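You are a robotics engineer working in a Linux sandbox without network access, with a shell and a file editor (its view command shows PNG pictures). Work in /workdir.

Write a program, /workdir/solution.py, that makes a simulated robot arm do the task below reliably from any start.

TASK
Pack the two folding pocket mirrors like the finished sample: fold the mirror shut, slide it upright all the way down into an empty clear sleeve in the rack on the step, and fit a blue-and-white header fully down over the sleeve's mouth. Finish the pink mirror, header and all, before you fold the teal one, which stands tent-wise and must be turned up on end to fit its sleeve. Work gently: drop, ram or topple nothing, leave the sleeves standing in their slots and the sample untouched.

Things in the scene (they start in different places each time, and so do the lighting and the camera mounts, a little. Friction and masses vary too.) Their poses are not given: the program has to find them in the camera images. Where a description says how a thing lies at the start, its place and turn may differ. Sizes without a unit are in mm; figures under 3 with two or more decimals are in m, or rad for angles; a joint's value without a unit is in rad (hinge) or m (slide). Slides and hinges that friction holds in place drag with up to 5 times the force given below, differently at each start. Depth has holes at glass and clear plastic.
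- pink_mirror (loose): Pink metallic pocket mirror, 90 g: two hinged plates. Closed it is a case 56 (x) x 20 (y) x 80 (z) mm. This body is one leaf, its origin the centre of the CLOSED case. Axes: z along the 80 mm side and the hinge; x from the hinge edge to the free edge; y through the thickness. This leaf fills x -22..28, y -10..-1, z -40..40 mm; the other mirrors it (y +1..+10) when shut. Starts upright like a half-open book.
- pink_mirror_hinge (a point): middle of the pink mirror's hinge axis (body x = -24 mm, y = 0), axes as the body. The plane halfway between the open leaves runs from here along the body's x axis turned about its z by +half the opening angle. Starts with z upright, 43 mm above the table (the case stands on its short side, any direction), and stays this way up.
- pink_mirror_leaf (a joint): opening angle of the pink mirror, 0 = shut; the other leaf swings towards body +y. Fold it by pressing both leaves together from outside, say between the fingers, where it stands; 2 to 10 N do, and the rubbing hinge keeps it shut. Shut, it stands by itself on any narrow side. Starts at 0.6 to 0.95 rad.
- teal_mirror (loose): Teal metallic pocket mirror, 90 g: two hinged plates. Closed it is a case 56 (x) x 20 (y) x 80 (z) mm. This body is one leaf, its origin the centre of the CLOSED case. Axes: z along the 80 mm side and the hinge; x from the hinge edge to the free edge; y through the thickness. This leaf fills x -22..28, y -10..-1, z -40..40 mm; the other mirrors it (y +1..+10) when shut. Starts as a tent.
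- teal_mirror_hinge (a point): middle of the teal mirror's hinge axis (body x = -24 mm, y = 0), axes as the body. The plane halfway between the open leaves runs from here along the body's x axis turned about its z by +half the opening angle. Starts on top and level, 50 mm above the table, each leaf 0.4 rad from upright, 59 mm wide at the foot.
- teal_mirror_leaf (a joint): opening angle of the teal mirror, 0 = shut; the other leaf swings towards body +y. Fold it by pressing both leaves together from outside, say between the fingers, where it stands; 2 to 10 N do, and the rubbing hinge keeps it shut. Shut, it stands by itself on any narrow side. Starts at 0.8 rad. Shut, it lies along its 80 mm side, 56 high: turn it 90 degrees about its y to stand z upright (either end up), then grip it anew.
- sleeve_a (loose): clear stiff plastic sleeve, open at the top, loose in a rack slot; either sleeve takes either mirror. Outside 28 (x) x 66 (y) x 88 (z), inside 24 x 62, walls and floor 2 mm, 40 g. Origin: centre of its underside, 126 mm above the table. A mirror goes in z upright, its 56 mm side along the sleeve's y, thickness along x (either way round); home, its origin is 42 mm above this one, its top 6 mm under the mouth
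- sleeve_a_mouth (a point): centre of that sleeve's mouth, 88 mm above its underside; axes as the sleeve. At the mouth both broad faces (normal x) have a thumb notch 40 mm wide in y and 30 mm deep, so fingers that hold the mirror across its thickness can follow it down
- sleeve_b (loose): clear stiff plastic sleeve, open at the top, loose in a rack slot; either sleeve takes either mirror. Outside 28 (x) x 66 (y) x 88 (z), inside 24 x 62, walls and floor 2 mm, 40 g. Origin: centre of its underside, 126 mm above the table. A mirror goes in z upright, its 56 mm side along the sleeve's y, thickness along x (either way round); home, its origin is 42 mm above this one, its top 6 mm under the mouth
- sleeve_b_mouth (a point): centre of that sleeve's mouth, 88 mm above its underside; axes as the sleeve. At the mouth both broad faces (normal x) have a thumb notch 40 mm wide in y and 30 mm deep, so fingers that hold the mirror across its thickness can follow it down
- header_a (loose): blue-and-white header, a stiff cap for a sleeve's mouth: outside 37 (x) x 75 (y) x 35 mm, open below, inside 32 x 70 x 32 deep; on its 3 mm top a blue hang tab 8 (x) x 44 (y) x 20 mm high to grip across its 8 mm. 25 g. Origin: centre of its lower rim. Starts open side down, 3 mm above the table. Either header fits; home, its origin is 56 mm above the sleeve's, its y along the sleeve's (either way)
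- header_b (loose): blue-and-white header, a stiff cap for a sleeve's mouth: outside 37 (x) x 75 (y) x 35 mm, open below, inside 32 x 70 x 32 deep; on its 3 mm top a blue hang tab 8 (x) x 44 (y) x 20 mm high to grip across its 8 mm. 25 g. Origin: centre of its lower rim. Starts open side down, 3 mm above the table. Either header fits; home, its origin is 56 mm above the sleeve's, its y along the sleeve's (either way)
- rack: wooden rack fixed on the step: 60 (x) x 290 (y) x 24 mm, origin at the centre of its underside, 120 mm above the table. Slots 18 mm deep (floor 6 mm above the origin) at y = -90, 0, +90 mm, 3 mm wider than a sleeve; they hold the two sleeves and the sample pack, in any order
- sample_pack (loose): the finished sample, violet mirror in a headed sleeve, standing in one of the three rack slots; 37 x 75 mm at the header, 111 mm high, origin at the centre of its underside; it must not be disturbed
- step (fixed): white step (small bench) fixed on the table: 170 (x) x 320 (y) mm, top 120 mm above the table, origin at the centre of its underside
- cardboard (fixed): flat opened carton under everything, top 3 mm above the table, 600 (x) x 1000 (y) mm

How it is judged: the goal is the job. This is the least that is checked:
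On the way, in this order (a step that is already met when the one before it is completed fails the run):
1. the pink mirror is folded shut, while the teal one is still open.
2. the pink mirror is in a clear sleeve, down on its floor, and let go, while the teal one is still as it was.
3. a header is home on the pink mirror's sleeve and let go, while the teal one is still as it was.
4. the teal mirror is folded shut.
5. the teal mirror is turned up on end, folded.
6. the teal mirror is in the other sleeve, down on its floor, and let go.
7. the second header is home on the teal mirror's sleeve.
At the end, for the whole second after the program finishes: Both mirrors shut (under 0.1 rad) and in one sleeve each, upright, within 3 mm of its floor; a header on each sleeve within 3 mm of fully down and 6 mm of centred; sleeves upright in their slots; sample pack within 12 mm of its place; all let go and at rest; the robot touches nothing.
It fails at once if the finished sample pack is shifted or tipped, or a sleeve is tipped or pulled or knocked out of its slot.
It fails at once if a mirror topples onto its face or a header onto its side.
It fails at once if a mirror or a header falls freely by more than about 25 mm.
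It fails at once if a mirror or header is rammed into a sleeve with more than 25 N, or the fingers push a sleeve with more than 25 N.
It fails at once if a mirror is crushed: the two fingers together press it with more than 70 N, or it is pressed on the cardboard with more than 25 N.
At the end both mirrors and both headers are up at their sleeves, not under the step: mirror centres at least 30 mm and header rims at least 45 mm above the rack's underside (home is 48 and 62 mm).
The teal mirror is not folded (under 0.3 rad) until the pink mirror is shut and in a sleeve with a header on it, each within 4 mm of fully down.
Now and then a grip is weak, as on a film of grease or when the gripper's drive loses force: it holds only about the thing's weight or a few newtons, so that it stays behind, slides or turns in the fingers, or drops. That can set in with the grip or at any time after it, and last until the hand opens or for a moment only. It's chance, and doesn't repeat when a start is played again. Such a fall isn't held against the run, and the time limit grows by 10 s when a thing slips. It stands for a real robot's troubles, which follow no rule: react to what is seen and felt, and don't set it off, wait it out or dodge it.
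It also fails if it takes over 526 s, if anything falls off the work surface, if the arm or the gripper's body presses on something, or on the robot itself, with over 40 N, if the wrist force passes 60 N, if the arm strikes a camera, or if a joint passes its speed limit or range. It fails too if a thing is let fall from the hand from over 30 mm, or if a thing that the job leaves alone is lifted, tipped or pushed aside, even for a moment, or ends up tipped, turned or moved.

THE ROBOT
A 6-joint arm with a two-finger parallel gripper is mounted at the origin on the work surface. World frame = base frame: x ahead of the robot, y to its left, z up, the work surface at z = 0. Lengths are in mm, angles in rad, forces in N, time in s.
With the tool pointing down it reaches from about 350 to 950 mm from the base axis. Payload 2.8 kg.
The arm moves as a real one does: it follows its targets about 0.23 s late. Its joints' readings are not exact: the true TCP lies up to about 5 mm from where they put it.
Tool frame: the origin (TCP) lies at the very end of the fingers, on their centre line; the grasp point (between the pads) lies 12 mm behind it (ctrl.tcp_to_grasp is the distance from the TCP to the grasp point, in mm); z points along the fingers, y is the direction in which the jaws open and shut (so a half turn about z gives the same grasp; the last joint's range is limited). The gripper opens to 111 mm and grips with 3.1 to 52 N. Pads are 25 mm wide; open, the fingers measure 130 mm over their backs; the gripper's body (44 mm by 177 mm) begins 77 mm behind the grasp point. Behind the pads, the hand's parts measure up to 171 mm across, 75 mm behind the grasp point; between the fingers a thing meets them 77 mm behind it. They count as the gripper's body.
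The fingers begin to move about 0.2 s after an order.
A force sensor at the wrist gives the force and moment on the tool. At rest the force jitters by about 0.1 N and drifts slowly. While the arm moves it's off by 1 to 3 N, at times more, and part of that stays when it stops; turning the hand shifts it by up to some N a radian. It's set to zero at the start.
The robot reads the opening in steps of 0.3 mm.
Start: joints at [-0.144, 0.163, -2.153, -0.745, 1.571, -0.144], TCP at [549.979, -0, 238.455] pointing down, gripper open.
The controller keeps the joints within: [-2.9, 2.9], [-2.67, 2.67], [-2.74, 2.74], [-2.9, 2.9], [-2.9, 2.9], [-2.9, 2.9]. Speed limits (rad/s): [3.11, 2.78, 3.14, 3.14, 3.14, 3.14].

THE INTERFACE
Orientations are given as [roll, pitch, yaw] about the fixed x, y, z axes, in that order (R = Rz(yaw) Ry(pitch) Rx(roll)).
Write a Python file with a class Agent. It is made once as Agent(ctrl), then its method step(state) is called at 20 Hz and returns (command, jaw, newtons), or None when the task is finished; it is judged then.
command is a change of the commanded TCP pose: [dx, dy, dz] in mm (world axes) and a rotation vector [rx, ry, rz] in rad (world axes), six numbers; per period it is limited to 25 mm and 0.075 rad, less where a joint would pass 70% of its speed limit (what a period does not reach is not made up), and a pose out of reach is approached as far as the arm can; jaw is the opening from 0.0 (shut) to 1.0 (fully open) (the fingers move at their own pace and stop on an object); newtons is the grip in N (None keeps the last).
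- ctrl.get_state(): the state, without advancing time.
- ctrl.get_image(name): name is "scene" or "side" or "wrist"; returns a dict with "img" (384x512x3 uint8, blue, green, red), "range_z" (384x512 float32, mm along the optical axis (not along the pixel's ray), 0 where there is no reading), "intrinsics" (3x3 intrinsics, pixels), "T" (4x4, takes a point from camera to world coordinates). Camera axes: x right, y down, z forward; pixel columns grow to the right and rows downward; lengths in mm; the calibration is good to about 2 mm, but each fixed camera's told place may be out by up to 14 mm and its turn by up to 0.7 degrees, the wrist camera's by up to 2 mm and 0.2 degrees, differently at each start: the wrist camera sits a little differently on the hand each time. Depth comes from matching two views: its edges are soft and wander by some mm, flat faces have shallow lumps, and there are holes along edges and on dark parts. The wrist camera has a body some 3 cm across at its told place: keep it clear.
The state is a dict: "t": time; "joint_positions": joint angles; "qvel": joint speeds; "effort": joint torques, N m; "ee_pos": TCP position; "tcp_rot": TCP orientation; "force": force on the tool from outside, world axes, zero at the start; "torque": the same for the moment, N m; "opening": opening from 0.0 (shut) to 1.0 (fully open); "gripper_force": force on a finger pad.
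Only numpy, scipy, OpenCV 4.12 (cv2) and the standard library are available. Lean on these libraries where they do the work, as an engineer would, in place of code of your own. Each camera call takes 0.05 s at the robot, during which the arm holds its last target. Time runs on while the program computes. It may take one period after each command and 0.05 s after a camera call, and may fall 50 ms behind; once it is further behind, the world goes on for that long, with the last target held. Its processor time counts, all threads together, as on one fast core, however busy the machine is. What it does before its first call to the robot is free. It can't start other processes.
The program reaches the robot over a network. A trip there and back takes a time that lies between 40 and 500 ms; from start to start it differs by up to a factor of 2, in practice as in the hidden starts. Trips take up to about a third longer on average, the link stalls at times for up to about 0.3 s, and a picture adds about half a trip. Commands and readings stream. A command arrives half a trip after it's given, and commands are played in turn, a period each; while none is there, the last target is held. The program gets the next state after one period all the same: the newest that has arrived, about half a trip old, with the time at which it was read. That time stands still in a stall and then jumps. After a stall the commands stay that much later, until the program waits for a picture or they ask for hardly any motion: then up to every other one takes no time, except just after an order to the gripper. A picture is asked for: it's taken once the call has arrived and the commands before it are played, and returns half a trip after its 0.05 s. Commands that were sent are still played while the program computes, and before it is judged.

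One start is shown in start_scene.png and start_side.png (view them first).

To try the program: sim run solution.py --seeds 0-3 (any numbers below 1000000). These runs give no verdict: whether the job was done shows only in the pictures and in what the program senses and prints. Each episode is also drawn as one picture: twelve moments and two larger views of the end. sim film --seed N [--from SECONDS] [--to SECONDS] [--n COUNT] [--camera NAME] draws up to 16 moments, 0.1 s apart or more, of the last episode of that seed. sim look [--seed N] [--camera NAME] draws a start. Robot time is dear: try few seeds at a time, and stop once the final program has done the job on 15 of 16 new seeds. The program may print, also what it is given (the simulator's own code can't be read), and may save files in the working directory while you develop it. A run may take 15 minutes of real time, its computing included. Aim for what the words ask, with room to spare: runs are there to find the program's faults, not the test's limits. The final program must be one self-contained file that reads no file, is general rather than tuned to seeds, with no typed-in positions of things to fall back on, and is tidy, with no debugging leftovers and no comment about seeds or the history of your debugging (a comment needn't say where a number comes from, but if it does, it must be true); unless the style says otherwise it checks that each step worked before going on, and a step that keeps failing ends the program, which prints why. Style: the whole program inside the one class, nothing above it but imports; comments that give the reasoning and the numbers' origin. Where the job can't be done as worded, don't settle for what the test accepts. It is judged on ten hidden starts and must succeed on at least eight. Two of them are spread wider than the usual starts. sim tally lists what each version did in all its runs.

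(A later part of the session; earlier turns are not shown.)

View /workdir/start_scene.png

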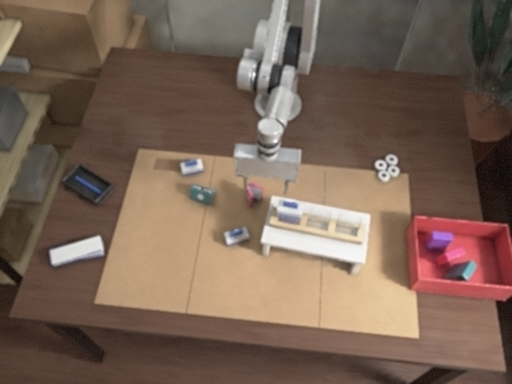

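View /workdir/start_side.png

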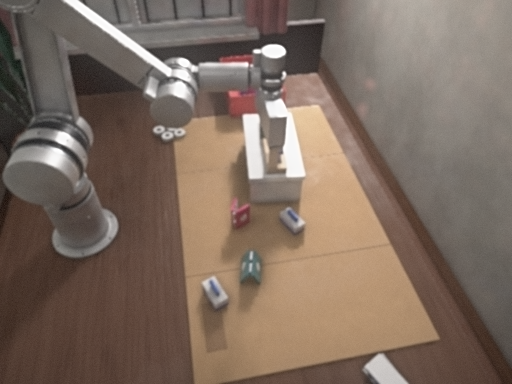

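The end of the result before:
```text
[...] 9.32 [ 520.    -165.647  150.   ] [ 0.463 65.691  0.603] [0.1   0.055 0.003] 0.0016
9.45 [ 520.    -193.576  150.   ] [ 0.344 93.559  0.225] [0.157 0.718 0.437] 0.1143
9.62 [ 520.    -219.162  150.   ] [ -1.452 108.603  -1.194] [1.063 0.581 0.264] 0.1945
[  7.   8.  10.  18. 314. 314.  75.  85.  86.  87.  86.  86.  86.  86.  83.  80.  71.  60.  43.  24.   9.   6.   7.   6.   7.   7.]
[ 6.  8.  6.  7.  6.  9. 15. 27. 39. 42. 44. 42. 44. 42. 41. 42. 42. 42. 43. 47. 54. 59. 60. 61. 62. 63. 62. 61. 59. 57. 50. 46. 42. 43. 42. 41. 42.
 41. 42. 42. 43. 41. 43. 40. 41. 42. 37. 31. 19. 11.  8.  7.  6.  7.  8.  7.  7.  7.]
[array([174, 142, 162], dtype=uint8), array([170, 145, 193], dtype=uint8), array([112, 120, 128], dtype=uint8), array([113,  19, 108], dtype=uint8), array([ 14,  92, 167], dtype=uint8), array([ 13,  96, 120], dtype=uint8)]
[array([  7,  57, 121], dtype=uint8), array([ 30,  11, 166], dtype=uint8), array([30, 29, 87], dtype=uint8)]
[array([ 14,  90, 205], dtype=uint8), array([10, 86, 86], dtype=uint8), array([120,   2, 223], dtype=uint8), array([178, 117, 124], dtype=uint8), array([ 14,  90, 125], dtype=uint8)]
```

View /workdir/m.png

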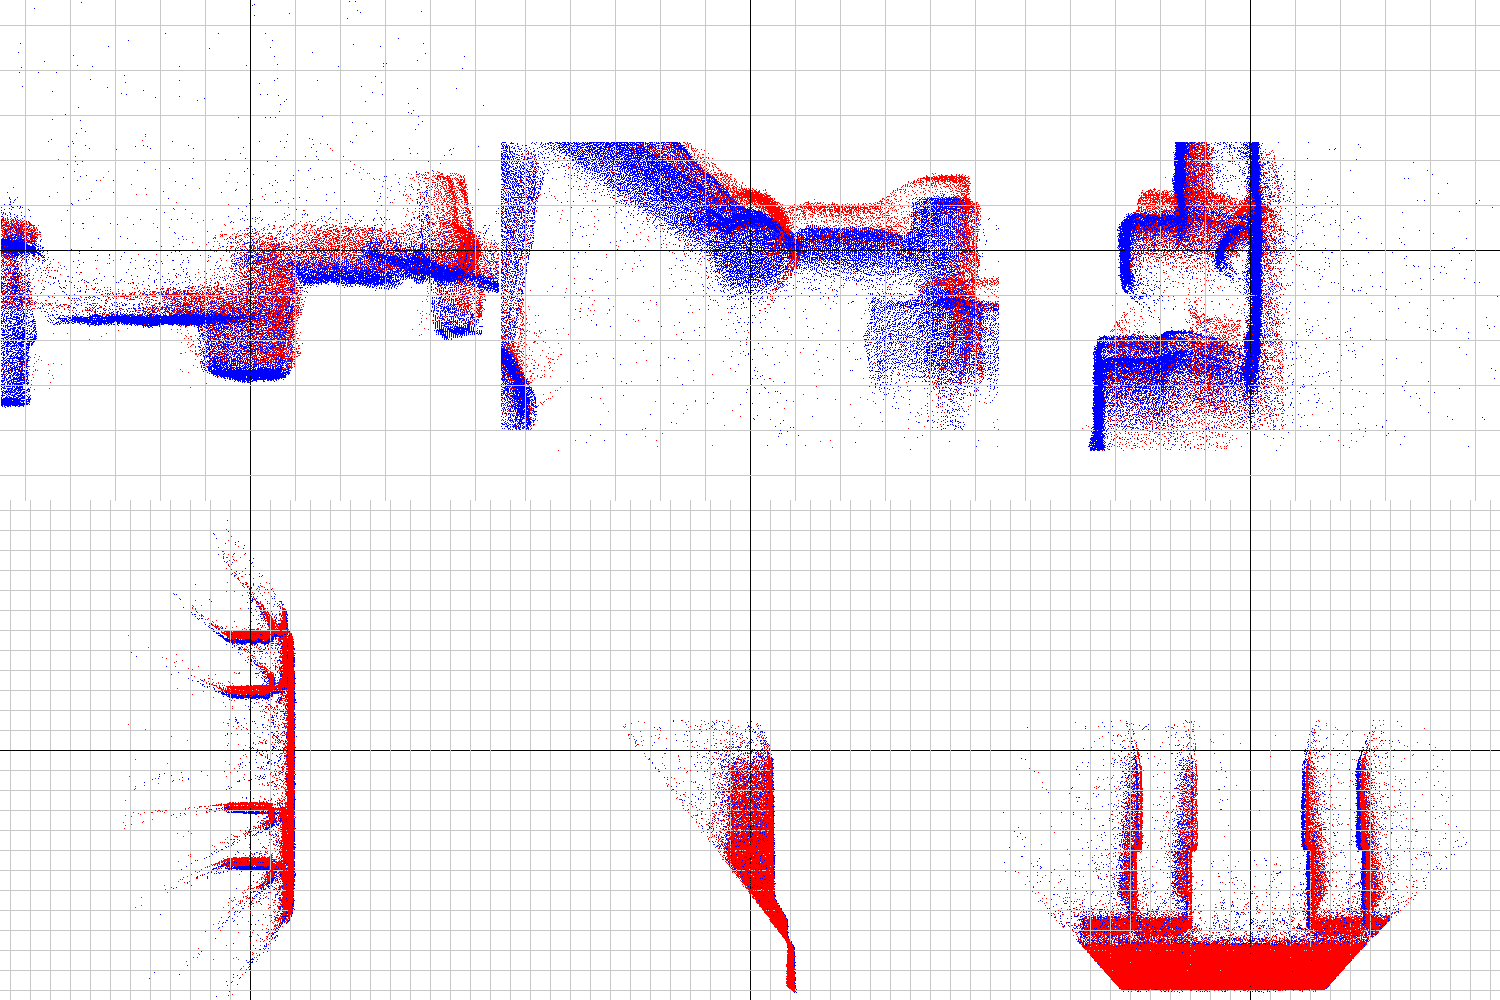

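```bash
cd /workdir; cat > solution.py <<'E'
from itertools import product
from types import SimpleNamespace

import cv2
import numpy as np
from scipy import ndimage
from scipy.optimize import least_squares
from scipy.spatial.transform import Rotation


class Agent:
    """Packs two folding mirrors into sleeves and caps the sleeves.

    The job is one generator that yields a command each period. It works in rounds: look at a thing
    from above, do what its state calls for (fold it, stand it up, put it in), look again. So each
    step is checked by the next look, and a thing that slipped is simply taken from where it lies.

    Poses are 4x4 matrices in mm. Mirrors, headers and sleeves all get the same axes here: z up when
    packed, x along the rack, y through the thickness, origin in the middle of the main body.
    Sizes are those of the task description unless a comment says otherwise.
    """

    class Failed(Exception):
        """The job cannot go on."""

    class Lost(Exception):
        """The thing is not in the fingers."""

    PERIOD = 0.05
    JAW_SPAN = 111.0
    TRIES = 8           # rounds for one thing; the teal mirror needs three if nothing goes wrong
    FIRM_GRIP = 20.0    # N a finger: twice what folding takes, and 40 of the 70 N that crush
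    LIGHT_GRIP = 9.0    # ten times a mirror's weight, yet a blocked thing slides rather than rams
    TOUCH = 4.0         # N; more than the 1 to 3 N by which motion upsets the wrist sensor

    # Heights above the carton, which itself lies 3 mm above the table.
    STEP_TOP, RACK_TOP, MOUTH, PACK_TOP = 117.0, 141.0, 211.0, 234.0

    # half: half sizes of the main body. top: highest point. home: origin over the sleeve's when packed.
    # bite: how far the fingertips reach down from the top. A packed mirror's top is 24 mm above the
    # bottom of the thumb notch and a header's tab is 20 mm high, so 5 mm are spare in both.
    # thick: width between the fingers in that grip.
    MIRROR = dict(kind="mirror", half=np.array([28.0, 10, 40]), top=40.0, home=-2.0, bite=19.0, thick=20.0)
    HEADER = dict(kind="header", half=np.array([37.5, 18.5, 17.5]), top=37.5, home=29.5, bite=15.0, thick=8.0)

    # OpenCV hue ranges about the hues seen in the wrist pictures; the carton is at 14.
    HUES = {"pink": (155, 179), "teal": (70, 100), "blue": (103, 125), "carton": (8, 22)}

    # The arm's lengths, fitted to its joint and TCP readings.
    SHOULDER, UPPER_ARM, FOREARM, SIDE_STEP, WRIST_LINK, HAND = 297.42, 416.15, 350.59, 79.14, 219.18, 231.88
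    FLANGE = np.array([[0.0, -1, 0], [0, 0, -1], [1, 0, 0]])    # tool axes in the last link's
    JOINT_RANGE = np.array([2.9, 2.67, 2.74, 2.9, 2.9, 2.9])

    def __init__(self, ctrl):
        self.ctrl = ctrl
        self.state = ctrl.get_state()
        self.target = self.tcp()        # sum of all commands so far
        self.jaw, self.newtons = self.JAW_SPAN, self.LIGHT_GRIP
        self.mount = np.linalg.inv(self.tcp()) @ ctrl.get_image("wrist")["T"]   # camera on the hand
        self.floor = 3.0                # the carton's height as the arm reckons it
        self.carton = None              # its outline
        self.fixtures = []              # boxes round the step and the rack with its packs
        self.things, self.sleeves = [], []
        self.held = self.grip = None    # the thing in the hand, and its pose in the tool frame
        self.held_width = 0.0
        self.commands = self.job()

    def step(self, state):
        self.state = state
        return next(self.commands, None)

    def say(self, text):
        print(f"{self.state['t']:6.1f} s  {text}")

    # ------------------------------------------------------------------ the job

    def job(self):
        try:
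            yield from self.survey()
            for colour, sleeve in zip(("pink", "teal"), self.sleeves):
                yield from self.pack(next(t for t in self.things if t.colour == colour), sleeve)
                yield from self.pack(next(t for t in self.things if t.colour == "blue"), sleeve)
            self.say("both mirrors are packed")
        except self.Failed as why:
            self.say(f"giving up: {why}")

    def pack(self, thing, sleeve):
        """Bring a mirror into the sleeve, or a header onto it, from however it lies."""
        for _ in range(self.TRIES):
            yield from self.locate(thing)
            try:
                if self.is_on(thing, sleeve):
                    yield from self.press_home(thing, sleeve)
                elif thing.angle > 0.15:    # a smaller gap is shut by the next grip
                    yield from self.fold(thing)
                    continue
                elif (grasp := self.top_grasp(thing)) is None:
                    yield from self.stand_up(thing)
                    continue
                elif not (yield from self.insert(thing, grasp, sleeve)):
                    continue
            except self.Lost as why:
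                self.say(f"{thing.name}: {why}")
                self.held = None
                yield from self.let_go(max(self.opening(), thing.thick) + 16)
                continue
            if (yield from self.is_home(thing, sleeve)):
                self.things = [t for t in self.things if t is not thing]
                return
        raise self.Failed(f"the {thing.name} is not home after {self.TRIES} rounds")

    def fold(self, mirror):
        """Squeeze the leaves together where the mirror stands."""
        self.say(f"folding the {mirror.name}, open by {mirror.angle:.2f} rad")
        pose = mirror.pose
        if abs(pose[2, 1]) > 0.6:
            raise self.Failed(f"the {mirror.name} lies open on its face")
        if abs(pose[2, 2]) > 0.7:
            # A book. With the pads 42 mm from the hinge the leaves' free edges land on the pads' faces,
            # so nothing wedges the mirror out. Half height keeps the hand's body above the step.
            point = self.apply(pose, [42 - 24, 0, 0]) + [0, 0, 2]
        else:
            # A tent. The fingertips press a third of the way up its sides, for a long lever.
            point = np.r_[pose[:2, 3], self.corners(mirror)[:, 2].min() + 16]
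        width = 2 * (52 * np.sin(mirror.angle / 2) + 10) + 14
        grasp = self.best_grasp(mirror, [self.down(point, self.yaw(pose) + turn) for turn in (0, np.pi)], width, 0)
        if grasp is None:
            raise self.Failed(f"no room for the hand round the {mirror.name}")
        yield from self.approach(mirror, grasp, width)
        yield from self.close(20, self.FIRM_GRIP, speed=20)
        self.say(f"pressed to {self.opening():.1f} mm")
        yield from self.let_go(self.opening() + 16)

    def stand_up(self, thing):
        """Grip a thing on a slant, turn it about the jaws' axis and set it down in a free place."""
        self.say(f"turning the {thing.name}")
        grasp, width, place = self.plan_turn(thing)
        if (yield from self.pick(thing, grasp, width, self.FIRM_GRIP)):
            yield from self.set_down(place)

    def insert(self, thing, grasp, sleeve):
        """Carry an upright thing to the sleeve and lower it home. False if it was put back instead."""
        self.say(f"taking the {thing.name} to its sleeve")
        origin = thing.pose
        if not (yield from self.pick(thing, grasp, thing.thick, self.LIGHT_GRIP)):
            return False
        homes = [sleeve.pose @ self.pose([0, 0, thing.home], [0, 0, turn]) for turn in (0, np.pi)]
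        home = min(homes, key=lambda pose: self.effort(self.hand_for(pose)))
        entry = 44 + thing.half[2] - thing.home     # from meeting the mouth down to home
        # The play is 2 mm to each side, so offsets of that size leave no gap in the search.
        for dx, dy in ((0, 0), (0, 2), (0, -2), (2.5, 0), (-2.5, 0)):
            goal = home @ self.pose([dx, dy, 0])
            yield from self.travel(self.hand_for(self.raised(goal, entry + 30)))
            yield from self.measure_grip()
            tips = np.linalg.inv(self.grip)
            if abs(tips[0, 3]) > 5 or abs(tips[0, 2]) > 0.15 or thing.top - tips[2, 3] > thing.bite + 3.5:
                break   # held like this, the fingers would foul the thumb notch
            yield from self.move(self.hand_for(self.raised(goal, entry + 3)), speed=60)
            if (yield from self.lower(7, lead=1.5)) > 0:
                self.say(f"the {thing.name} met the sleeve's rim")
                yield from self.move(self.raised(self.target, 30), speed=60)
                continue
            short = yield from self.lower(entry - 7, lead=14)
            if short == 0:
                yield from self.lower(4, lead=1.5)
            yield from self.let_go(thing.thick + 16)
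            return True
        self.say(f"putting the {thing.name} back for a new grip")
        yield from self.set_down(origin)
        return False

    def press_home(self, thing, sleeve):
        """Push on a thing that has entered but hangs too high, with the fingertips."""
        top = self.apply(sleeve.pose, [0, 0, thing.home + thing.top])
        high = self.corners(thing)[:, 2].max() - top[2]
        if high < 1.5:
            return
        self.say(f"pressing the {thing.name} down by {high:.0f} mm")
        above = min((self.down(top + [0, 0, high + 4], self.yaw(sleeve.pose) + turn) for turn in (0, np.pi)),
                    key=self.effort)
        yield from self.approach(thing, above, 0)
        yield from self.lower(high + 4, lead=1.5, limit=2 * self.TOUCH)
        yield from self.move(self.raised(self.target, 70))

    def is_on(self, thing, sleeve):
        """Upright and in line with the sleeve: it has entered, or fallen in."""
        return thing.pose[2, 2] > 0.97 and np.linalg.norm(thing.pose[:2, 3] - sleeve.pose[:2, 3]) < 7

    def is_home(self, thing, sleeve):
        """Compare the height of the thing's top with that of the rack beside it."""
        view = yield from self.look_down(sleeve.pose, self.floor + self.PACK_TOP + 20)
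        x, y, z = np.abs(self.apply(np.linalg.inv(self.raised(sleeve.pose, -44)), view.points[view.valid])).T
        rack = z[(x < 45) & (y > 19) & (y < 27) & (abs(z - 18) < 6)]    # the slots are 18 mm deep
        if thing.kind == "mirror":
            top = z[(x < 18) & (y > 3) & (y < 8)]
            self.fit_sleeve(sleeve, view)       # the mirror may have nudged it in its slot
        else:
            top = z[(x < 33) & (y > 9) & (y < 15)]
        if min(len(top), len(rack)) < 30:
            self.say(f"the {thing.name} is not seen at its sleeve")
            return False
        high = np.median(top) - np.median(rack) + 18 - (44 + thing.home + thing.half[2])
        self.say(f"the {thing.name} is {high:.1f} mm above home")
        return abs(high) < 2

    # ------------------------------------------------------------------ handling

    def approach(self, thing, grasp, width):
        """Come in along the fingers, opened no wider than needed because neighbours stand close."""
        self.jaw = min(width, self.JAW_SPAN)
        yield from self.travel(grasp @ self.pose([0, 0, -self.stand_off(thing, grasp)]))
        yield from self.move(grasp, speed=90)
        yield from self.settle()

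    def stand_off(self, thing, grasp):
        """How far back along the fingers their tips are 20 mm clear of the thing."""
        return 20 - self.apply(np.linalg.inv(grasp), self.corners(thing))[:, 2].min()

    def close(self, width, newtons, speed=30):
        """Shut slowly (mm/s) until past the given width, so that the first finger knocks nothing over."""
        self.newtons = newtons
        while self.jaw > max(width - 4, 0):
            self.jaw -= speed * self.PERIOD
            yield self.command()
        self.jaw = 0.0
        yield from self.await_fingers()

    def await_fingers(self):
        self.ctrl.get_image("wrist")    # returns only once all earlier commands have been played
        last = np.inf
        while abs(self.opening() - last) > 0.35:    # one step of the reading
            last = self.opening()
            yield from self.wait(0.35)  # the fingers start 0.2 s late

    def pick(self, thing, grasp, width, newtons):
        """Grip and lift. A thing that moves in the fingers is put straight back, and False returned."""
        origin = thing.pose
        yield from self.approach(thing, grasp, width + 16 + 52 * thing.angle)
        yield from self.close(width, newtons)
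        if abs(self.opening() - width) > 4:
            raise self.Lost(f"the fingers stopped at {self.opening():.1f} mm, not {width:.0f}")
        self.held, self.held_width, self.grip = thing, self.opening(), np.linalg.inv(grasp) @ thing.pose
        yield from self.move(self.raised(self.target, 20), speed=60)
        if (yield from self.measure_grip()) < 4:
            return True
        self.say(f"the {thing.name} slips; gripping it anew")
        yield from self.lower(self.corners(thing)[:, 2].min() - self.corners(thing, origin)[:, 2].min() + 1, lead=3)
        yield from self.let_go(width + 16)
        return False

    def set_down(self, place):
        yield from self.travel(self.hand_for(self.raised(place, 20)))
        yield from self.measure_grip()
        yield from self.move(self.hand_for(self.raised(place, 3)), speed=60)
        yield from self.lower(6, lead=1.5)
        yield from self.let_go(self.held_width + 16)

    def let_go(self, width):
        """Open slowly and back out along the fingers."""
        self.held = None
        self.jaw = max(self.opening() - 2, 0)
        while self.jaw < min(width, self.JAW_SPAN):
            self.jaw += 1.5
            yield self.command()
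        yield from self.await_fingers()
        yield from self.move(self.target @ self.pose([0, 0, -70]), speed=150)

    def hand_for(self, pose):
        """The hand's pose that puts the held thing at the given one."""
        return pose @ np.linalg.inv(self.grip)

    # ------------------------------------------------------------------ motion

    def tcp(self):
        return self.pose(self.state["ee_pos"], Rotation.from_euler("xyz", self.state["tcp_rot"]).as_rotvec())

    def opening(self):
        return self.state["opening"] * self.JAW_SPAN

    def command(self, pose=None):
        """One period's command: go to the pose, or stay. Also keeps watch on the held thing."""
        if self.held is not None:
            if self.opening() < self.held_width - 4:
                raise self.Lost("it slipped out of the fingers")
            self.held.pose = self.tcp() @ self.grip
        change = np.zeros(6)
        if pose is not None:
            change, self.target = self.difference(self.target, pose), pose
        return change, float(np.clip(self.jaw / self.JAW_SPAN, 0, 1)), self.newtons

    def wait(self, seconds):
        end = self.state["t"] + seconds     # the readings' own clock, which stops when the link does
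        while self.state["t"] < end:
            yield self.command()

    def settle(self):
        """Wait until the arm has caught up. If it comes to rest elsewhere, count on from there."""
        end = self.state["t"] + 2.5     # twice the worst sum of trip, stall and the arm's lag
        while self.state["t"] < end:
            error = np.abs(self.difference(self.tcp(), self.target))
            if error[:3].max() < 0.25 and error[3:].max() < 0.002 and np.abs(self.state["qvel"]).max() < 0.01:
                return
            yield self.command()
        self.target = self.tcp()

    def path(self, start, goal, shares):
        """Poses along a straight line. The hand turns as the joints would, so never through a joint's stop."""
        shares = np.asarray(shares)[:, None]
        q = (1 - shares) * self.joints(start) + shares * self.joints(goal)
        turn = Rotation.from_euler("z", q[:, :1]) * Rotation.from_euler(
            "YZY", np.c_[q[:, 1] - q[:, 2] + q[:, 3], q[:, 4], -q[:, 5]])
        poses = np.tile(np.eye(4), (len(q), 1, 1))
        poses[:, :3, :3] = turn.as_matrix() @ self.FLANGE
        poses[:, :3, 3] = (1 - shares) * start[:3, 3] + shares * goal[:3, 3]
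        return poses

    def move(self, goal, speed=300):
        """One smooth stroke. It peaks at the speed (mm/s), 900 mm/s^2 and 1.2 rad/s, which keeps the joints
        under the 70% of their speed at which the controller would cut commands short."""
        if not np.isfinite(self.joints(goal)).all():
            raise self.Failed(f"{goal[:3, 3].round()} is out of reach")
        length, angle = np.linalg.norm(self.difference(self.target, goal).reshape(2, 3), axis=1)
        angle = max(angle, np.abs(self.joints(goal) - self.joints(self.target)).max())
        seconds = max(1.5 * length / speed, np.sqrt(6 * length / 900), 1.5 * angle / 1.2, np.sqrt(2 * angle))
        time = np.linspace(0, 1, int(seconds / self.PERIOD) + 2)[1:]
        for pose in self.path(self.target, goal, time * time * (3 - 2 * time)):
            yield self.command(pose)

    def travel(self, goal):
        """Go up, across and down, at the lowest height that keeps 20 mm (or what the ends have) from all."""
        ends = (self.target, goal)
        wanted = min(20, self.clearance(ends, self.jaw) - 1)
        for height in np.arange(min(end[2, 3] for end in ends), 420, 20):
            start, stop = (self.raised(end, max(height - end[2, 3], 0)) for end in ends)
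            near = np.linalg.norm(goal[:2, 3] - start[:2, 3]) < 10
            if self.clearance(self.path(start, stop, np.linspace(0, 1, 24)), self.jaw) >= (wanted if near else 15):
                break
        else:
            raise self.Failed(f"no free path to {goal[:3, 3].round()}")
        for pose in (start, stop, goal):
            if not np.allclose(pose, self.target, atol=1e-4):
                yield from self.move(pose)

    def lower(self, distance, lead, limit=TOUCH):
        """Go down until something is felt; returns the distance not covered, 0 if nothing was in the way.

        The force is known up to a second late, so the target is never let more than `lead` mm ahead of the
        last reading. That bounds the overshoot however slow the link is.
        """
        yield from self.settle()
        rest, end = np.array(self.state["force"]), self.target[2, 3] - distance
        deadline = self.state["t"] + 4 + 2 * distance / lead
        while self.state["ee_pos"][2] > end + 0.3:
            height = self.state["ee_pos"][2]
            if self.state["force"][2] - rest[2] > limit or self.state["t"] > deadline:
                yield self.command(self.raised(self.target, height - self.target[2, 3] + 0.3))
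                return height - end
            stride = min(self.target[2, 3] - max(end, height - lead), lead / 12)
            yield self.command(self.raised(self.target, -max(stride, 0)))
        return 0

    # ------------------------------------------------------------------ planning

    def joints(self, pose):
        """Inverse kinematics of one pose or many, on the branch the arm starts in; NaN out of reach."""
        poses = np.reshape(pose, (-1, 4, 4))
        x, y, z = (poses[:, :3, 3] - self.HAND * poses[:, :3, 2]).T
        radius = np.sqrt(np.maximum(x * x + y * y - self.SIDE_STEP ** 2, 1))
        base = np.arctan2(y, x) - np.arctan2(self.SIDE_STEP, radius)
        wrist = Rotation.from_euler("z", -base[:, None]) * Rotation.from_matrix(poses[:, :3, :3] @ self.FLANGE.T)
        pitch, bend, roll = wrist.as_euler("YZY").T
        out, up = radius - self.WRIST_LINK * np.sin(pitch), z - self.SHOULDER - self.WRIST_LINK * np.cos(pitch)
        a, b = self.UPPER_ARM, self.FOREARM
        with np.errstate(invalid="ignore"):
            elbow = np.arccos((out * out + up * up - a * a - b * b) / (2 * a * b))
        shoulder = np.arctan2(out, up) - np.arctan2(b * np.sin(elbow), a + b * np.cos(elbow))
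        return np.c_[base, shoulder, -elbow, pitch - shoulder - elbow, bend, -roll].reshape(np.shape(pose)[:-2] + (6,))

    def reachable(self, pose):
        """0.2 rad inside every joint's range, and away from a stretched elbow or wrist."""
        q = self.joints(pose)
        return bool((np.abs(q) < self.JOINT_RANGE - 0.2).all() and q[2] < -0.6 and np.sin(q[4]) > 0.35)

    def effort(self, pose):
        """The largest turn of a joint on the way to the pose."""
        return np.abs(self.joints(pose) - self.joints(self.target)).max() if self.reachable(pose) else np.inf

    def clearance(self, poses, width, ignore=None):
        """The least distance from the hand, the wrist and the held thing to anything else, over the poses.

        The fingers' taper and the wrist's radii were read off depth pictures of the arm.
        """
        poses = np.asarray(poses)
        inner = (width if self.held is None else self.held_width) / 2
        low = [(x, side * (inner + back * (9.5 - z / 10)), z)
               for x, side, back, z in product((-12.5, 12.5), (-1, 1), (0, 1), range(0, -81, -16))]
        if self.held is not None:
            ignore = self.held
            low += list(self.apply(self.grip, np.array(list(product((-1, -0.5, 0, 0.5, 1), (-1, 1), (-1, 0, 1))))
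                                   * self.held.half))
        body = list(product((-22, 0, 22), np.linspace(-88.5, 88.5, 11), (-86, -140)))
        points = np.array(low + body + [self.mount[:3, 3], (0, 0, -180), (0, 0, -self.HAND), (0, 0, -275)])
        points = points @ poses[:, :3, :3].transpose(0, 2, 1) + poses[:, None, :3, 3]
        q = self.joints(poses)
        if not np.isfinite(q).all():
            return -np.inf
        link = Rotation.from_euler("ZY", np.c_[q[:, 0], q[:, 1] - q[:, 2] + q[:, 3]]).as_matrix()
        arm = np.array([(0, 0, -60), (0, 0, -120)] + [(0, y, -self.WRIST_LINK) for y in (-15, -65, -115)])
        points = np.concatenate([points, arm @ link.transpose(0, 2, 1) + points[:, -2:-1]], axis=1)
        radii = np.r_[np.zeros(len(low + body)), 25, 42, 42, 42, 38, 38, 58, 58, 58]
        boxes = self.fixtures + [box for t in self.things if t is not ignore for box in self.boxes(t)]
        # Fingertips and the held thing are meant to come near the carton; the rest is not.
        above_carton = (points[..., 2] - radii)[:, len(low):].min() - self.floor
        return min(above_carton, (self.distance(boxes, points) - radii).min())

    def room(self, thing, grasp, width):
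        """The clearance on the way into a grasp."""
        way = [grasp @ self.pose([0, 0, -back]) for back in (0, 25, 50, 75)]
        return self.clearance(way, width, thing) if self.reachable(way[0]) and self.reachable(way[-1]) else -np.inf

    def best_grasp(self, thing, grasps, width, least):
        grasps = [grasp for grasp in grasps if self.room(thing, grasp, width) > least]
        return min(grasps, key=self.effort, default=None)

    def top_grasp(self, thing):
        """The grip for the sleeve; None if the thing is not upright or the hand has no room there."""
        if thing.pose[2, 2] < 0.99:
            return None
        point = self.apply(thing.pose, [0, 0, thing.top - thing.bite])
        grasps = [self.down(point, self.yaw(thing.pose) + turn) for turn in (0, np.pi)]
        return self.best_grasp(thing, grasps, thing.thick + 16, 3)

    def slanted_grasps(self, thing):
        """All free grips on a pair of upright faces, as (slant, pose, width).

        They aim at the middle, so that the weight has no lever to turn the thing in the fingers.
        """
        ground = self.corners(thing)[:, 2].min()
        for axis, side in product(range(3 if thing.kind == "mirror" else 2), (-1, 1)):
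            across, width = side * thing.pose[:3, axis], 2 * thing.half[axis]
            if abs(across[2]) > 0.5:
                continue
            level = Rotation.align_vectors([across, [0, 0, -1]], [[0, 1, 0], [0, 0, 1]], weights=[np.inf, 1])[0]
            for slant in np.radians([0, 25, -25, 35, -35, 45, -45, 55, -55, 65, -65]):
                grasp = self.pose(thing.pose[:3, 3], level.as_rotvec()) @ self.pose(turn=[0, slant, 0])
                # 12 mm past the middle, or as far as leaves the fingertips' corners 4 mm off the ground.
                spare = grasp[2, 3] - ground - 4 - np.abs(grasp[2, :2]) @ [12.5, width / 2 + 18]
                grasp = grasp @ self.pose([0, 0, min(12, spare / -grasp[2, 2])])
                if self.room(thing, grasp, width + 16) > (8 if slant else 3):
                    yield abs(slant), grasp, width

    def plan_turn(self, thing):
        """A grip and a place that stand the thing upright, with the least slant of the hand at either end.

        If there is none, the thing is only moved, as it lies, to where the next round will find one.
        """
        grasps = sorted(self.slanted_grasps(thing), key=lambda option: option[0])
        ends_up = [np.eye(4)] + [self.pose(turn=[np.pi, 0, 0])] * (thing.kind == "mirror")
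        options = []
        for slant, grasp, width in grasps:
            in_thing = np.linalg.inv(thing.pose) @ grasp
            for attitude in ends_up:
                final_slant = np.arccos(np.clip(-(attitude @ in_thing)[2, 2], -1, 1))
                if final_slant < 1.2:   # beyond this the hand's body meets the carton
                    options.append((max(slant, final_slant), grasp, width, attitude))
            lying = max(self.attitudes(thing), key=lambda attitude: attitude[2, :3] @ thing.pose[2, :3])
            options.append((np.pi + slant, grasp, width, lying))
        spots = self.free_spots(thing)
        for _, grasp, width, attitude in sorted(options, key=lambda o: o[0] + 0.02 * self.effort(o[1]) + o[2] / 500):
            in_thing = np.linalg.inv(thing.pose) @ grasp
            across = (attitude @ in_thing)[:2, 1]
            for x, y in spots:
                # With the jaws' axis pointing at the base the hand leans sideways and the wrist stays high.
                radial = np.arctan2(y, x) - np.arctan2(across[1], across[0])
                height = self.floor - self.corners(thing, attitude)[:, 2].min()
                places = [self.pose([x, y, height], [0, 0, radial + turn]) @ attitude for turn in (0, np.pi)]
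                places = [place for place in places if self.room(thing, place @ in_thing, width + 16) > 12]
                if places:
                    roll = self.joints(grasp)[5]
                    return grasp, width, min(places, key=lambda place: abs(self.joints(place @ in_thing)[5] - roll))
        raise self.Failed(f"no way to grip and turn the {thing.name} where it lies")

    def free_spots(self, thing):
        """Places on the carton in easy reach, best first: roomy, and near the thing."""
        grid = np.array([(x, y, self.floor + 20) for x, y in product(range(0, 800, 30), range(-780, 800, 30))
                         if 480 < np.hypot(x, y) < 760 and self.on_carton((x, y), 70)])
        # A slanted hand needs about 100 mm beside the low things and 200 beside the step.
        room = np.minimum(self.distance(self.fixtures, grid) / 2, 100)
        for other in self.things:
            if other is not thing:
                room = np.minimum(room, self.distance(self.boxes(other), grid))
        return grid[np.argsort(0.1 * np.linalg.norm(grid[:, :2] - thing.pose[:2, 3], axis=1) - room)[:12], :2]

    # ------------------------------------------------------------------ looking

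    def survey(self):
        """Find the carton and the step from afar, then the sleeves and the loose things from the wrist."""
        step = self.find_step(self.picture("scene"))
        self.fixtures = [(step, np.array([185, 110, self.PACK_TOP]))]   # 25 mm spare for that camera's error
        yield from self.move(self.raised(self.target, 80))
        yield from self.settle()
        view = yield from self.look_down(step @ self.pose(turn=[0, 0, np.pi / 2]), 330)
        self.find_rack(view, step)

        # Half a turn of the hand flips the wrist camera's mounting error, so two looks at one sleeve give it.
        first, second = self.sleeves
        height = self.floor + self.PACK_TOP + 20
        self.fit_sleeve(second, (yield from self.look_down(second.pose, height)))
        before = second.pose[:3, 3]
        view = yield from self.look_down(second.pose, height, yaws=[self.yaw(self.target) + np.pi])
        self.fit_sleeve(second, view)
        error = (second.pose[:3, 3] - before) / 2 * [1, 1, 0]
        self.mount[:3, 3] -= error @ self.target[:3, :3]
        second.pose[:3, 3] -= error
        self.fit_sleeve(first, (yield from self.look_down(first.pose, height)))

        for spot in self.lookouts():
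            view = yield from self.look_down(spot, 300, yaws=[0])
            for blob in self.blobs(view):
                known = [t for t in self.things if t.colour == blob.colour]
                model = self.HEADER if blob.colour == "blue" else self.MIRROR
                if len(known) < 1 + (model is self.HEADER) and all(self.gap(t, blob) > 35 for t in known):
                    thing = SimpleNamespace(**model, name=f"{blob.colour} {model['kind']}", colour=blob.colour)
                    self.fit_thing(thing, blob, view)
                    self.things.append(thing)
            if len(self.things) == 4:
                return
        raise self.Failed(f"of two mirrors and two headers only these were found: {[t.name for t in self.things]}")

    def lookouts(self):
        """Camera places that together cover the carton, on the half away from the step first."""
        middle = (self.carton.min(axis=0) + self.carton.max(axis=0)).ravel() / 2
        away = np.sign(middle[1] - self.fixtures[0][0][1, 3])
        return [self.pose([middle[0] + dx, middle[1] + away * dy, 0])
                for dx, dy in ((0, 200), (160, 200), (160, -200), (-80, -200), (-80, 100))]

    def locate(self, thing):
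        """Measure a thing from straight above; search the carton if it is not where it was last."""
        lookouts = [thing.pose] + self.lookouts()
        for _ in range(3):
            ahead = thing.pose[:2, 0] if abs(thing.pose[2, 0]) < 0.7 else thing.pose[:2, 2]
            spot = self.pose(thing.pose[:3, 3], [0, 0, np.arctan2(ahead[1], ahead[0])])
            view = yield from self.look_down(spot, min(self.corners(thing)[:, 2].max() + 35, 320))
            while (blob := self.blob_of(thing, view)) is None:
                if not lookouts:
                    raise self.Failed(f"the {thing.name} is nowhere to be seen")
                view = yield from self.look_down(lookouts.pop(0), 320, yaws=[0])
            self.fit_thing(thing, blob, view)
            offset = view.camera[:3, 3] - thing.pose[:3, 3]
            if np.linalg.norm(offset[:2]) < 25 and abs(thing.pose[2, 3] - spot[2, 3]) < 40:
                return

    def blob_of(self, thing, view):
        """The nearest blob of the thing's colour that is not its twin."""
        twins = [t for t in self.things if t is not thing and t.colour == thing.colour]
        blobs = [blob for blob in self.blobs(view)
                 if blob.colour == thing.colour and all(self.gap(twin, blob) > 25 for twin in twins)]
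        return min(blobs, key=lambda blob: self.gap(thing, blob), default=None)

    def look_down(self, spot, height, yaws=None):
        """A picture with the camera right over the spot: no side faces show, and soft edges cancel."""
        poses = [self.down([*spot[:2, 3], height], yaw) @ self.pose(-self.mount[:3, 3] * [1, 1, 0])
                 for yaw in yaws or (self.yaw(spot), self.yaw(spot) + np.pi)]
        pose = min(poses, key=self.effort)
        while self.clearance([pose], self.jaw) < 16 and pose[2, 3] < 400:
            pose = self.raised(pose, 10)
        yield from self.travel(pose)
        yield from self.settle()
        return self.picture("wrist")

    def picture(self, name):
        """A picture with each pixel's ray and world point. `valid` leaves out holes and the hand."""
        image = self.ctrl.get_image(name)
        self.state = self.ctrl.get_state()
        depth, lens = image["range_z"], image["intrinsics"]
        camera = self.tcp() @ self.mount if name == "wrist" else image["T"]
        rows, columns = np.indices(depth.shape)
        rays = np.dstack([columns, rows, np.ones(depth.shape)]) @ (camera[:3, :3] @ np.linalg.inv(lens)).T
        view = SimpleNamespace(depth=depth, lens=lens, camera=camera, rays=rays,
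                               points=camera[:3, 3] + rays * depth[..., None],
                               hsv=cv2.cvtColor(cv2.blur(image["img"], (3, 3)), cv2.COLOR_BGR2HSV))
        hand = np.zeros(depth.shape, np.uint8)
        if name == "wrist":
            parts = [[(x, side * (self.opening() / 2 + back * (10 - z / 10)), z)
                      for x, back, z in product((-12.5, 12.5), (0, 1), (1, -90))] for side in (-1, 1)]
            for part in parts + [list(product((-22, 22), (-100, 100), (-82, -150)))]:
                outline = self.project(view, self.apply(self.tcp(), part)).astype(np.int32)
                cv2.fillConvexPoly(hand, cv2.convexHull(outline), 1)
        view.open = cv2.dilate(hand, np.ones((7, 7))) == 0
        view.valid = view.open & (depth > 0)
        return view

    def coloured(self, view, colour):
        low, high = self.HUES[colour]
        return cv2.inRange(view.hsv, (low, 55, 30), (high, 255, 255)) > 0

    def on_carton(self, point, margin):
        return cv2.pointPolygonTest(self.carton, (float(point[0]), float(point[1])), True) > margin

    def find_step(self, view):
        """The carton is the brighter brown at table height, the step the white patch 120 mm above it."""
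        height, value = view.points[..., 2], view.hsv[..., 2]
        table = view.valid & (np.abs(height) < 45)      # 14 mm and 0.7 degrees at 2 m make up to 40 mm
        bright = cv2.threshold(value[table], 0, 255, cv2.THRESH_OTSU)[0]
        carton = ndimage.binary_opening(self.coloured(view, "carton") & (value > bright), iterations=2) & table
        carton &= self.largest(ndimage.binary_dilation(carton, iterations=4))   # bridges the creases
        self.carton = cv2.convexHull(view.points[carton][:, :2].astype(np.float32))
        top = view.valid & (np.abs(height - np.median(height[carton]) - self.STEP_TOP - 10) < 28)
        top &= (view.points[..., :2] > self.carton.min(axis=0)).all(axis=2)
        top &= (view.points[..., :2] < self.carton.max(axis=0)).all(axis=2)
        top = self.largest(top) & (view.hsv[..., 1] < 60)
        return self.rectangle(view.points[top], "step")

    def find_rack(self, view, step):
        """Place the slots: they lie 90 mm apart along the rack, and the sample's header marks one."""
        z = view.points[..., 2]
        self.floor = np.median(z[view.valid & (np.abs(z - 3) < 12) & self.coloured(view, "carton")])
        near = view.valid & (np.linalg.norm(view.points[..., :2] - step[:2, 3], axis=2) < 220)

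        def level(height):
            return view.points[ndimage.binary_opening(near & (np.abs(z - self.floor - height) < 5))]

        step = self.rectangle(level(self.STEP_TOP), "step")
        rack = self.rectangle(level(self.RACK_TOP), "rack")
        sample = self.rectangle(level(self.MOUTH + 3), "sample pack")
        along = (sample[:3, 3] - rack[:3, 3]) @ rack[:3, 0]
        taken = 90 * np.clip(np.round(along / 90), -1, 1)
        rack = rack @ self.pose([along - taken, 0, self.floor])
        self.fixtures = [(self.raised(step, self.floor), np.array([160, 85, self.STEP_TOP])),
                         (rack, np.array([145, 30, self.RACK_TOP])),
                         (rack, np.array([128, 19, self.PACK_TOP]))]
        self.sleeves = [SimpleNamespace(kind="sleeve", pose=rack @ self.pose([slot, 0, self.MOUTH - 44]), angle=0)
                        for slot in (-90, 0, 90) if slot != taken]
        # The far sleeve is filled first, so that nothing has to be carried over the finished pack.
        middle = self.carton[:, 0, 1].min() / 2 + self.carton[:, 0, 1].max() / 2
        self.sleeves.sort(key=lambda sleeve: -abs(sleeve.pose[1, 3] - middle))

    def blobs(self, view):
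        """Patches that rise from the carton or the step and show one of the things' colours."""
        loose = view.valid & (view.points[..., 2] > self.floor + 9)
        loose[loose] = self.distance(self.fixtures, view.points[loose]) > 7
        labels, _ = ndimage.label(ndimage.binary_closing(ndimage.binary_opening(loose), iterations=2))
        colours = {colour: self.coloured(view, colour) for colour in ("pink", "teal", "blue")}
        for label in np.flatnonzero(np.bincount(labels.ravel())[1:] > 150) + 1:
            mask = (labels == label) & loose
            points = view.points[mask]
            centre = np.median(points, axis=0)
            count, colour = max((np.count_nonzero(pixels[mask]), colour) for colour, pixels in colours.items())
            size = np.percentile(np.linalg.norm(points[:, :2] - centre[:2], axis=1), 95)
            if count > 20 and size < 75 and self.on_carton(centre, 0):  # look-alikes lie off the carton
                yield SimpleNamespace(colour=colour, mask=mask, points=points, centre=centre)

    # ------------------------------------------------------------------ fitting shapes to pictures

    def fit_thing(self, thing, blob, view):
        """Try every way the thing can rest; keep the one whose rendered depth matches the picture best."""
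        ring = cv2.dilate(blob.mask.astype(np.uint8), np.ones((21, 21))).astype(bool) & ~blob.mask & view.valid
        ground = np.median(view.points[ring][:, 2])
        window = self.window(view, blob.points, 14)
        backdrop = (ground - view.camera[2, 3]) / view.rays[window][..., 2]
        points = blob.points[::len(blob.points) // 200 + 1]
        outline = self.rectangle(points, thing.name)

        # Turns are scaled to the mm by which they move the thing's ends, 40 mm from its middle.
        def resting(attitude, values):
            x, y, yaw, angle = values
            pose = self.pose([x, y, 0], [0, 0, yaw / 40]) @ attitude
            angle = abs(angle) / 40 * (thing.kind == "mirror")
            return self.raised(pose, ground - self.corners(thing, pose, angle)[:, 2].min()), angle

        def mismatch(pose, angle):
            return self.depth_error(view, window, self.boxes(thing, pose, angle), backdrop)

        # Rough fits to the points alone are cheap; only those of about the right height are tried.
        rough, height = [], np.percentile(blob.points[:, 2], 97)
        misfit = [abs(self.corners(thing, *resting(attitude, np.zeros(4)))[:, 2].max() - height)
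                  for attitude in self.attitudes(thing)]
        for (attitude, off), quarter in product(zip(self.attitudes(thing), misfit), range(4)):
            if off < min(misfit) + 8:
                start = np.r_[outline[:2, 3], 40 * (self.yaw(outline) + quarter * np.pi / 2), 15]
                fit = least_squares(
                    lambda change: self.distance(self.boxes(thing, *resting(attitude, start + change)), points),
                    np.zeros(4), loss="soft_l1", x_scale=10, max_nfev=15, ftol=1e-3)
                rough.append((attitude, start + fit.x))
        rough.sort(key=lambda option: self.cost(mismatch(*resting(*option))))
        fine = [resting(attitude, self.refine(lambda values: mismatch(*resting(attitude, values)), start))
                for attitude, start in rough[:2]]
        pose, angle = min(fine, key=lambda option: self.cost(mismatch(*option)))
        thing.misfit = self.cost(mismatch(pose, angle))
        thing.pose, thing.angle = pose, angle

    def fit_sleeve(self, sleeve, view):
        """Clear plastic gives no depth, so the sleeve's outline is fitted to the hole it leaves."""
        x, y, z = self.apply(np.linalg.inv(sleeve.pose), view.points[view.valid]).T
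        rack = z[(np.abs(x) < 45) & (np.abs(y) < 27) & (np.abs(z + 26) < 6)]     # its top is 26 mm below the middle
        window = self.window(view, self.corners(sleeve), 8)
        hole = ndimage.binary_fill_holes(ndimage.binary_closing(view.depth[window] == 0))
        if len(rack) < 30 or hole.mean() < 0.2:
            raise self.Failed("a sleeve is not seen in its slot")
        hole = ndimage.gaussian_filter(ndimage.binary_opening(hole, iterations=2).astype(float), 1.5)

        def moved(values):
            return sleeve.pose @ self.pose([*values[:2], np.median(rack) + 26], [0, 0, values[2] / 40])

        def mismatch(values):
            shape = np.isfinite(self.render(view, window, self.boxes(sleeve, moved(values))))
            return 10 * (ndimage.gaussian_filter(shape.astype(float), 1.5) - hole)[view.open[window]]

        sleeve.pose = moved(self.refine(mismatch, np.zeros(3)))

    def measure_grip(self):
        """See how the thing sits in the fingers; returns by how many mm that differs from what was thought.

        Flat pads leave it three ways to move: two slides along them and a turn about the jaws' axis.
        """
        yield from self.settle()
        view, hand, thing = self.picture("wrist"), self.tcp(), self.held
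        window = self.window(view, self.corners(thing, hand @ self.grip), 20)
        backdrop = np.minimum(np.abs((self.floor - view.camera[2, 3]) / view.rays[window][..., 2]),
                              self.render(view, window, self.fixtures[:2]))

        def slid(values):
            return self.pose([values[0], 0, values[1]], [0, values[2] / 40, 0]) @ self.grip

        def mismatch(values):
            return self.depth_error(view, window, self.boxes(thing, hand @ slid(values), 0), backdrop)

        start = min(product((0,), (0, 6, 12, 18), (0, -12, 12, -24, 24)), key=lambda v: self.cost(mismatch(v)))
        values = self.refine(mismatch, start)
        thing.misfit, thing.values = self.cost(mismatch(values)), values
        self.grip = slid(values)
        thing.pose = hand @ self.grip
        return np.abs(values).max()

    def depth_error(self, view, window, boxes, backdrop):
        """Rendered less measured depth. The blur of 1.2 pixels is that of edges in the wrist pictures."""
        expected = cv2.GaussianBlur(np.minimum(self.render(view, window, boxes), backdrop), (0, 0), 1.2)
        return (expected - view.depth[window])[view.valid[window]]

    @staticmethod
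    def cost(errors):
        return np.log1p((errors / 4) ** 2).mean()

    @staticmethod
    def refine(mismatch, start):
        """Robust least squares. Rendering moves in whole pixels, so slopes are taken over about one."""
        start = np.asarray(start, float)

        def slopes(change):
            return np.array([mismatch(start + change + nudge) - mismatch(start + change - nudge)
                             for nudge in 0.6 * np.eye(len(start))]).T / 1.2

        return start + least_squares(lambda change: mismatch(start + change), np.zeros(len(start)), slopes,
                                     loss="soft_l1", f_scale=4, x_scale=2, max_nfev=10, ftol=1e-3).x

    @staticmethod
    def render(view, window, boxes):
        """Depth of the boxes in a window of the picture, infinite beside them."""
        rays = view.rays[window]
        flat = rays.reshape(-1, 3).T
        depth = np.full(flat.shape[1], np.inf)
        for pose, half in boxes:
            inverse = 1 / (pose[:3, :3].T @ flat + 1e-12)
            middle = ((pose[:3, 3] - view.camera[:3, 3]) @ pose[:3, :3])[:, None] * inverse
            reach = half[:, None] * np.abs(inverse)
            enter, leave = (middle - reach).max(axis=0), (middle + reach).min(axis=0)
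            depth = np.where((enter < leave) & (enter > 0), np.minimum(depth, enter), depth)
        return depth.reshape(rays.shape[:2])

    def project(self, view, points):
        pixels = self.apply(np.linalg.inv(view.camera), points) @ view.lens.T
        return pixels[:, :2] / pixels[:, 2:]

    def window(self, view, points, margin):
        pixels = self.project(view, points)
        low, high = np.maximum([pixels.min(axis=0) - margin, pixels.max(axis=0) + margin + 1], 0).astype(int)
        return np.s_[low[1]:high[1], low[0]:high[0]]

    @staticmethod
    def largest(mask):
        labels, _ = ndimage.label(mask)
        return labels == np.bincount(labels.ravel(), minlength=2)[1:].argmax() + 1

    def rectangle(self, points, name):
        """The pose, at height 0 with x along the long side, of the smallest rectangle round the points."""
        if len(points) < 30:
            raise self.Failed(f"the {name} is not seen")
        (x, y), (length, width), degrees = cv2.minAreaRect(points[:, :2].astype(np.float32))
        return self.pose([x, y, 0], [0, 0, np.radians(degrees + 90 * (length < width))])

    # ------------------------------------------------------------------ shapes and poses

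    def boxes(self, thing, pose=None, angle=None):
        """The thing's shape as (pose, half sizes) of boxes, where it is or at the given pose and opening."""
        pose = thing.pose if pose is None else pose
        if thing.kind == "mirror":
            angle = thing.angle if angle is None else angle
            hinge = pose @ self.pose([-24, 0, 0])   # its barrel looks about 66 mm long in the pictures
            return [(hinge, np.array([3.5, 3.5, 33]))] + [
                (hinge @ self.pose(turn=[0, 0, side * angle / 2]) @ self.pose([27, side * 5.5, 0]),
                 np.array([25, 4.5, 40])) for side in (-1, 1)]
        if thing.kind == "header":      # tab, top and four walls
            parts = [((0, 0, 27.5), (22, 4, 10)), ((0, 0, 16), (37.5, 18.5, 1.5))]
            for side in (-1, 1):
                parts += [((side * 36.25, 0, 0), (1.25, 18.5, 17.5)), ((0, side * 17.25, 0), (37.5, 1.25, 17.5))]
        else:                           # a sleeve from the rack up to the notch, and the posts beside the notch
            parts = [((0, 0, -6), (33, 14, 20))] + [((side * 26.5, 0, 29), (6.5, 14, 15)) for side in (-1, 1)]
        return [(pose @ self.pose(centre), np.array(half)) for centre, half in parts]

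    def attitudes(self, thing):
        """The ways a thing can rest on level ground: upright, on a face, on either long or narrow end."""
        turns = [[0, 0, 0], [np.pi / 2, 0, 0], [0, np.pi / 2, 0]]
        if thing.kind == "mirror":
            turns.append([0, -np.pi / 2, 0])
        else:   # overturned, on its tab and the edge of its top, which lie 14.5 mm apart and 20 mm in height
            turns += [[np.pi - np.arctan2(20, 14.5), 0, 0], [np.pi, 0, 0]]
        return [self.pose(turn=turn) for turn in turns]

    def corners(self, thing, pose=None, angle=None):
        signs = np.array(list(product((-1, 1), repeat=3)))
        return np.vstack([self.apply(box, signs * half) for box, half in self.boxes(thing, pose, angle)])

    @staticmethod
    def distance(boxes, points):
        """Signed distance from each point to the nearest box."""
        nearest = np.inf
        for pose, half in boxes:
            out = np.abs((points - pose[:3, 3]) @ pose[:3, :3]) - half
            nearest = np.minimum(nearest, np.linalg.norm(np.maximum(out, 0), axis=-1) + np.minimum(out.max(axis=-1), 0))
        return nearest

    @staticmethod
    def gap(thing, blob):
        return np.linalg.norm(thing.pose[:2, 3] - blob.centre[:2])

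    @staticmethod
    def pose(position=(0, 0, 0), turn=None):
        """A pose from a position and a rotation vector."""
        pose = np.eye(4)
        pose[:3, 3] = position
        if turn is not None:
            pose[:3, :3] = cv2.Rodrigues(np.array(turn, float))[0]
        return pose

    def down(self, position, yaw):
        """The hand pointing straight down, with its camera's side towards the yaw."""
        return self.pose(position, [0, 0, yaw]) @ self.pose(turn=[np.pi, 0, 0])

    def raised(self, pose, height):
        return self.pose([0, 0, height]) @ pose

    @staticmethod
    def yaw(pose):
        return np.arctan2(pose[1, 0], pose[0, 0])

    @staticmethod
    def apply(pose, points):
        return np.asarray(points) @ pose[:3, :3].T + pose[:3, 3]

    @staticmethod
    def difference(start, goal):
        """Shift and rotation vector from one pose to another, in world axes."""
        return np.r_[goal[:3, 3] - start[:3, 3], Rotation.from_matrix(goal[:3, :3] @ start[:3, :3].T).as_rotvec()]
E
cat > devtail.py <<'E'

import pickle, traceback
Base=Agent
class Agent(Base):
    def __init__(s,c):
        np.set_printoptions(precision=2,suppress=True,linewidth=160)
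        s.tag='%d'%(c.get_image('scene')['T'][0,3]*100); print('tag',s.tag)
        s.rec=[]; s.log=[]
        super().__init__(c)
    def step(s,st):
        try: r=super().step(st)
        except Exception: print(traceback.format_exc()); r=None
        s.log.append(np.r_[st['t'],st['ee_pos'],s.target[:3,3],st['force'],st['opening']*111,st['gripper_force'],s.jaw,s.newtons,s.held is not None,st['torque']])
        if r is None or len(s.log)%200==0: np.save(f'd/{s.tag}_log.npy',s.log)
        return r
    def keep(s,kind,v,th):
        d=dict(kind=kind,t=s.state['t'],view={k:getattr(v,k) for k in('depth','lens','camera','hsv','open','valid')},thing=th,floor=s.floor,fix=s.fixtures,carton=s.carton,tcp=s.tcp(),grip=s.grip,sleeves=s.sleeves,things=s.things)
        pickle.dump(d,open(f'd/{s.tag}.pk','ab' if s.rec else 'wb')); s.rec.append(1)
    def picture(s,n):
        s.v=super().picture(n); return s.v
    def find_step(s,v):
        s.keep('scene',v,None); return super().find_step(v)
    def fit_thing(s,t,b,v):
        super().fit_thing(t,b,v); s.say(f'   fit {t.name} {t.pose[:3,3]} up {t.pose[2,:3]} yaw {s.yaw(t.pose):.2f} ang {t.angle:.2f} mis {getattr(t,"misfit",0):.3f}'); s.keep('thing',v,t)
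    def fit_sleeve(s,t,v):
        super().fit_sleeve(t,v); s.say(f'   sleeve {t.pose[:3,3]} yaw {s.yaw(t.pose):.3f} mount {s.mount[:2,3]}'); s.keep('sleeve',v,t)
    def measure_grip(s):
        g=s.grip
        r=yield from super().measure_grip(); t=s.held; d=s.grip@np.linalg.inv(g)
        s.say(f'   grip dx {d[0,3]:.2f} dz {d[2,3]:.2f} pitch {d[0,2]:.3f} mis {getattr(t,"misfit",0):.3f} open {s.opening():.1f} F {s.state["gripper_force"]:.1f}'); s.keep('grip',s.v,t); return r
    def lower(s,d,*a,**k):
        n=len(s.log); r=yield from super().lower(d,*a,**k); L=np.array(s.log[n:]+s.log[-1:])
        s.say(f'   lower {d:.1f} short {r:.1f} Fspan {np.ptp(L[:,7:10],axis=0)}'); return r
E
cat > go.sh <<'E'
cat solution.py devtail.py $2 > dev.py; sim run dev.py --seeds $1
E
cat > show.py <<'E'
import pickle,sys,numpy as np,cv2
from types import SimpleNamespace as NS
from itertools import product
from solution import Agent
np.set_printoptions(precision=2,suppress=True,linewidth=160)
A=Agent.__new__(Agent)
def load(tag):
    f=open(f'd/{tag}.pk','rb');R=[]
    while 1:
        try:r=pickle.load(f)
        except EOFError:return R
        v=r['view']=NS(**r['view']);ro,co=np.indices(v.depth.shape)
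        v.rays=np.dstack([co,ro,np.ones(ro.shape)])@(v.camera[:3,:3]@np.linalg.inv(v.lens)).T;v.points=v.camera[:3,3]+v.rays*v.depth[...,None];R.append(r)
def tile(r,S=256):
    v=r['view'];t=r['thing'];px=A.project(v,A.corners(t));c=(px.min(0)+px.max(0))/2;h=np.ptp(px,axis=0).max()/2+14;k=S/2/h
    M=np.array([[k,0,S/2-k*c[0]],[0,k,S/2-k*c[1]]]);im=cv2.warpAffine(cv2.cvtColor(v.hsv,cv2.COLOR_HSV2BGR),M,(S,S),flags=cv2.INTER_CUBIC)
    d=cv2.applyColorMap(np.clip((v.points[...,2]-t.pose[2,3])*2.2+128,0,255).astype('u1'),cv2.COLORMAP_TURBO);d[~v.open]//=2;d[v.depth==0]=0;d=cv2.warpAffine(d,M,(S,S),flags=cv2.INTER_NEAREST)
    p=(px*k+M[:,2]).reshape(-1,8,2)
    for b in p:
        for i,j in product(range(8),(1,2,4)):
            if not i&j:
                for I in(im,d):cv2.line(I,tuple(b[i].round().astype(int)),tuple(b[i|j].round().astype(int)),(255,255,255) if I is d else (0,255,0),1)
    cv2.putText(im,'%s %.0f'%(r['kind'],r['t']),(2,12),0,.45,(0,255,255));return np.hstack([im,d])
if __name__=='__main__':
    a,b=(float(x) for x in sys.argv[2:4]) if len(sys.argv)>2 else (0,999)
    T=[tile(r) for r in load(sys.argv[1]) if r['thing'] is not None and a<=r['t']<=b];T+=[T[0]*0]*(-len(T)%3)
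    cv2.imwrite('m.png',np.vstack([np.hstack(T[i:i+3]) for i in range(0,len(T),3)]))
E
time sh go.sh 0
```

```text
seed 0: stopped at 39.73 s: the force at the wrist passed 60 N (39.73 s, 1.05 s of it while the program computed)
  peaks (forces smoothed over 0.04 s; joint_speed as a share of its limit): {'wrist_N': 60.17, 'joint_speed': 0.38}
  printed:
    tag 130100
      11.9 s     sleeve [597.   109.37 173.62] yaw 1.382 mount [ 71.85 -14.14]
      17.8 s     sleeve [595.93 105.58 173.59] yaw 1.382 mount [ 71.85 -14.14]
      20.5 s     sleeve [613.41 196.12 173.7 ] yaw 1.384 mount [ 73.81 -13.97]
      24.1 s     fit blue header [619.59 -62.15  25.21] up [0. 0. 1.] yaw -0.21 ang 0.00 mis 0.111
      24.1 s     fit teal mirror [ 554.2  -370.46   30.03] up [-1.  0.  0.] yaw -1.81 ang 0.82 mis 0.148
      24.1 s     fit blue header [ 485.53 -277.84   24.48] up [0. 0. 1.] yaw 0.24 ang 0.00 mis 0.132
      24.1 s     fit pink mirror [479.2  -57.54  47.48] up [0. 0. 1.] yaw 2.81 ang 0.93 mis 0.234
      31.6 s     fit pink mirror [480.72 -56.31  46.65] up [0. 0. 1.] yaw 2.82 ang 0.93 mis 0.209
      36.9 s     fit pink mirror [480.9  -55.94  46.67] up [0. 0. 1.] yaw 2.82 ang 0.91 mis 0.221
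seed 0 drawn, picture: /workdir/pics/film_3_0.png
1 run

real	0m23.585s
user	0m0.035s
sys	0m0.005s
```

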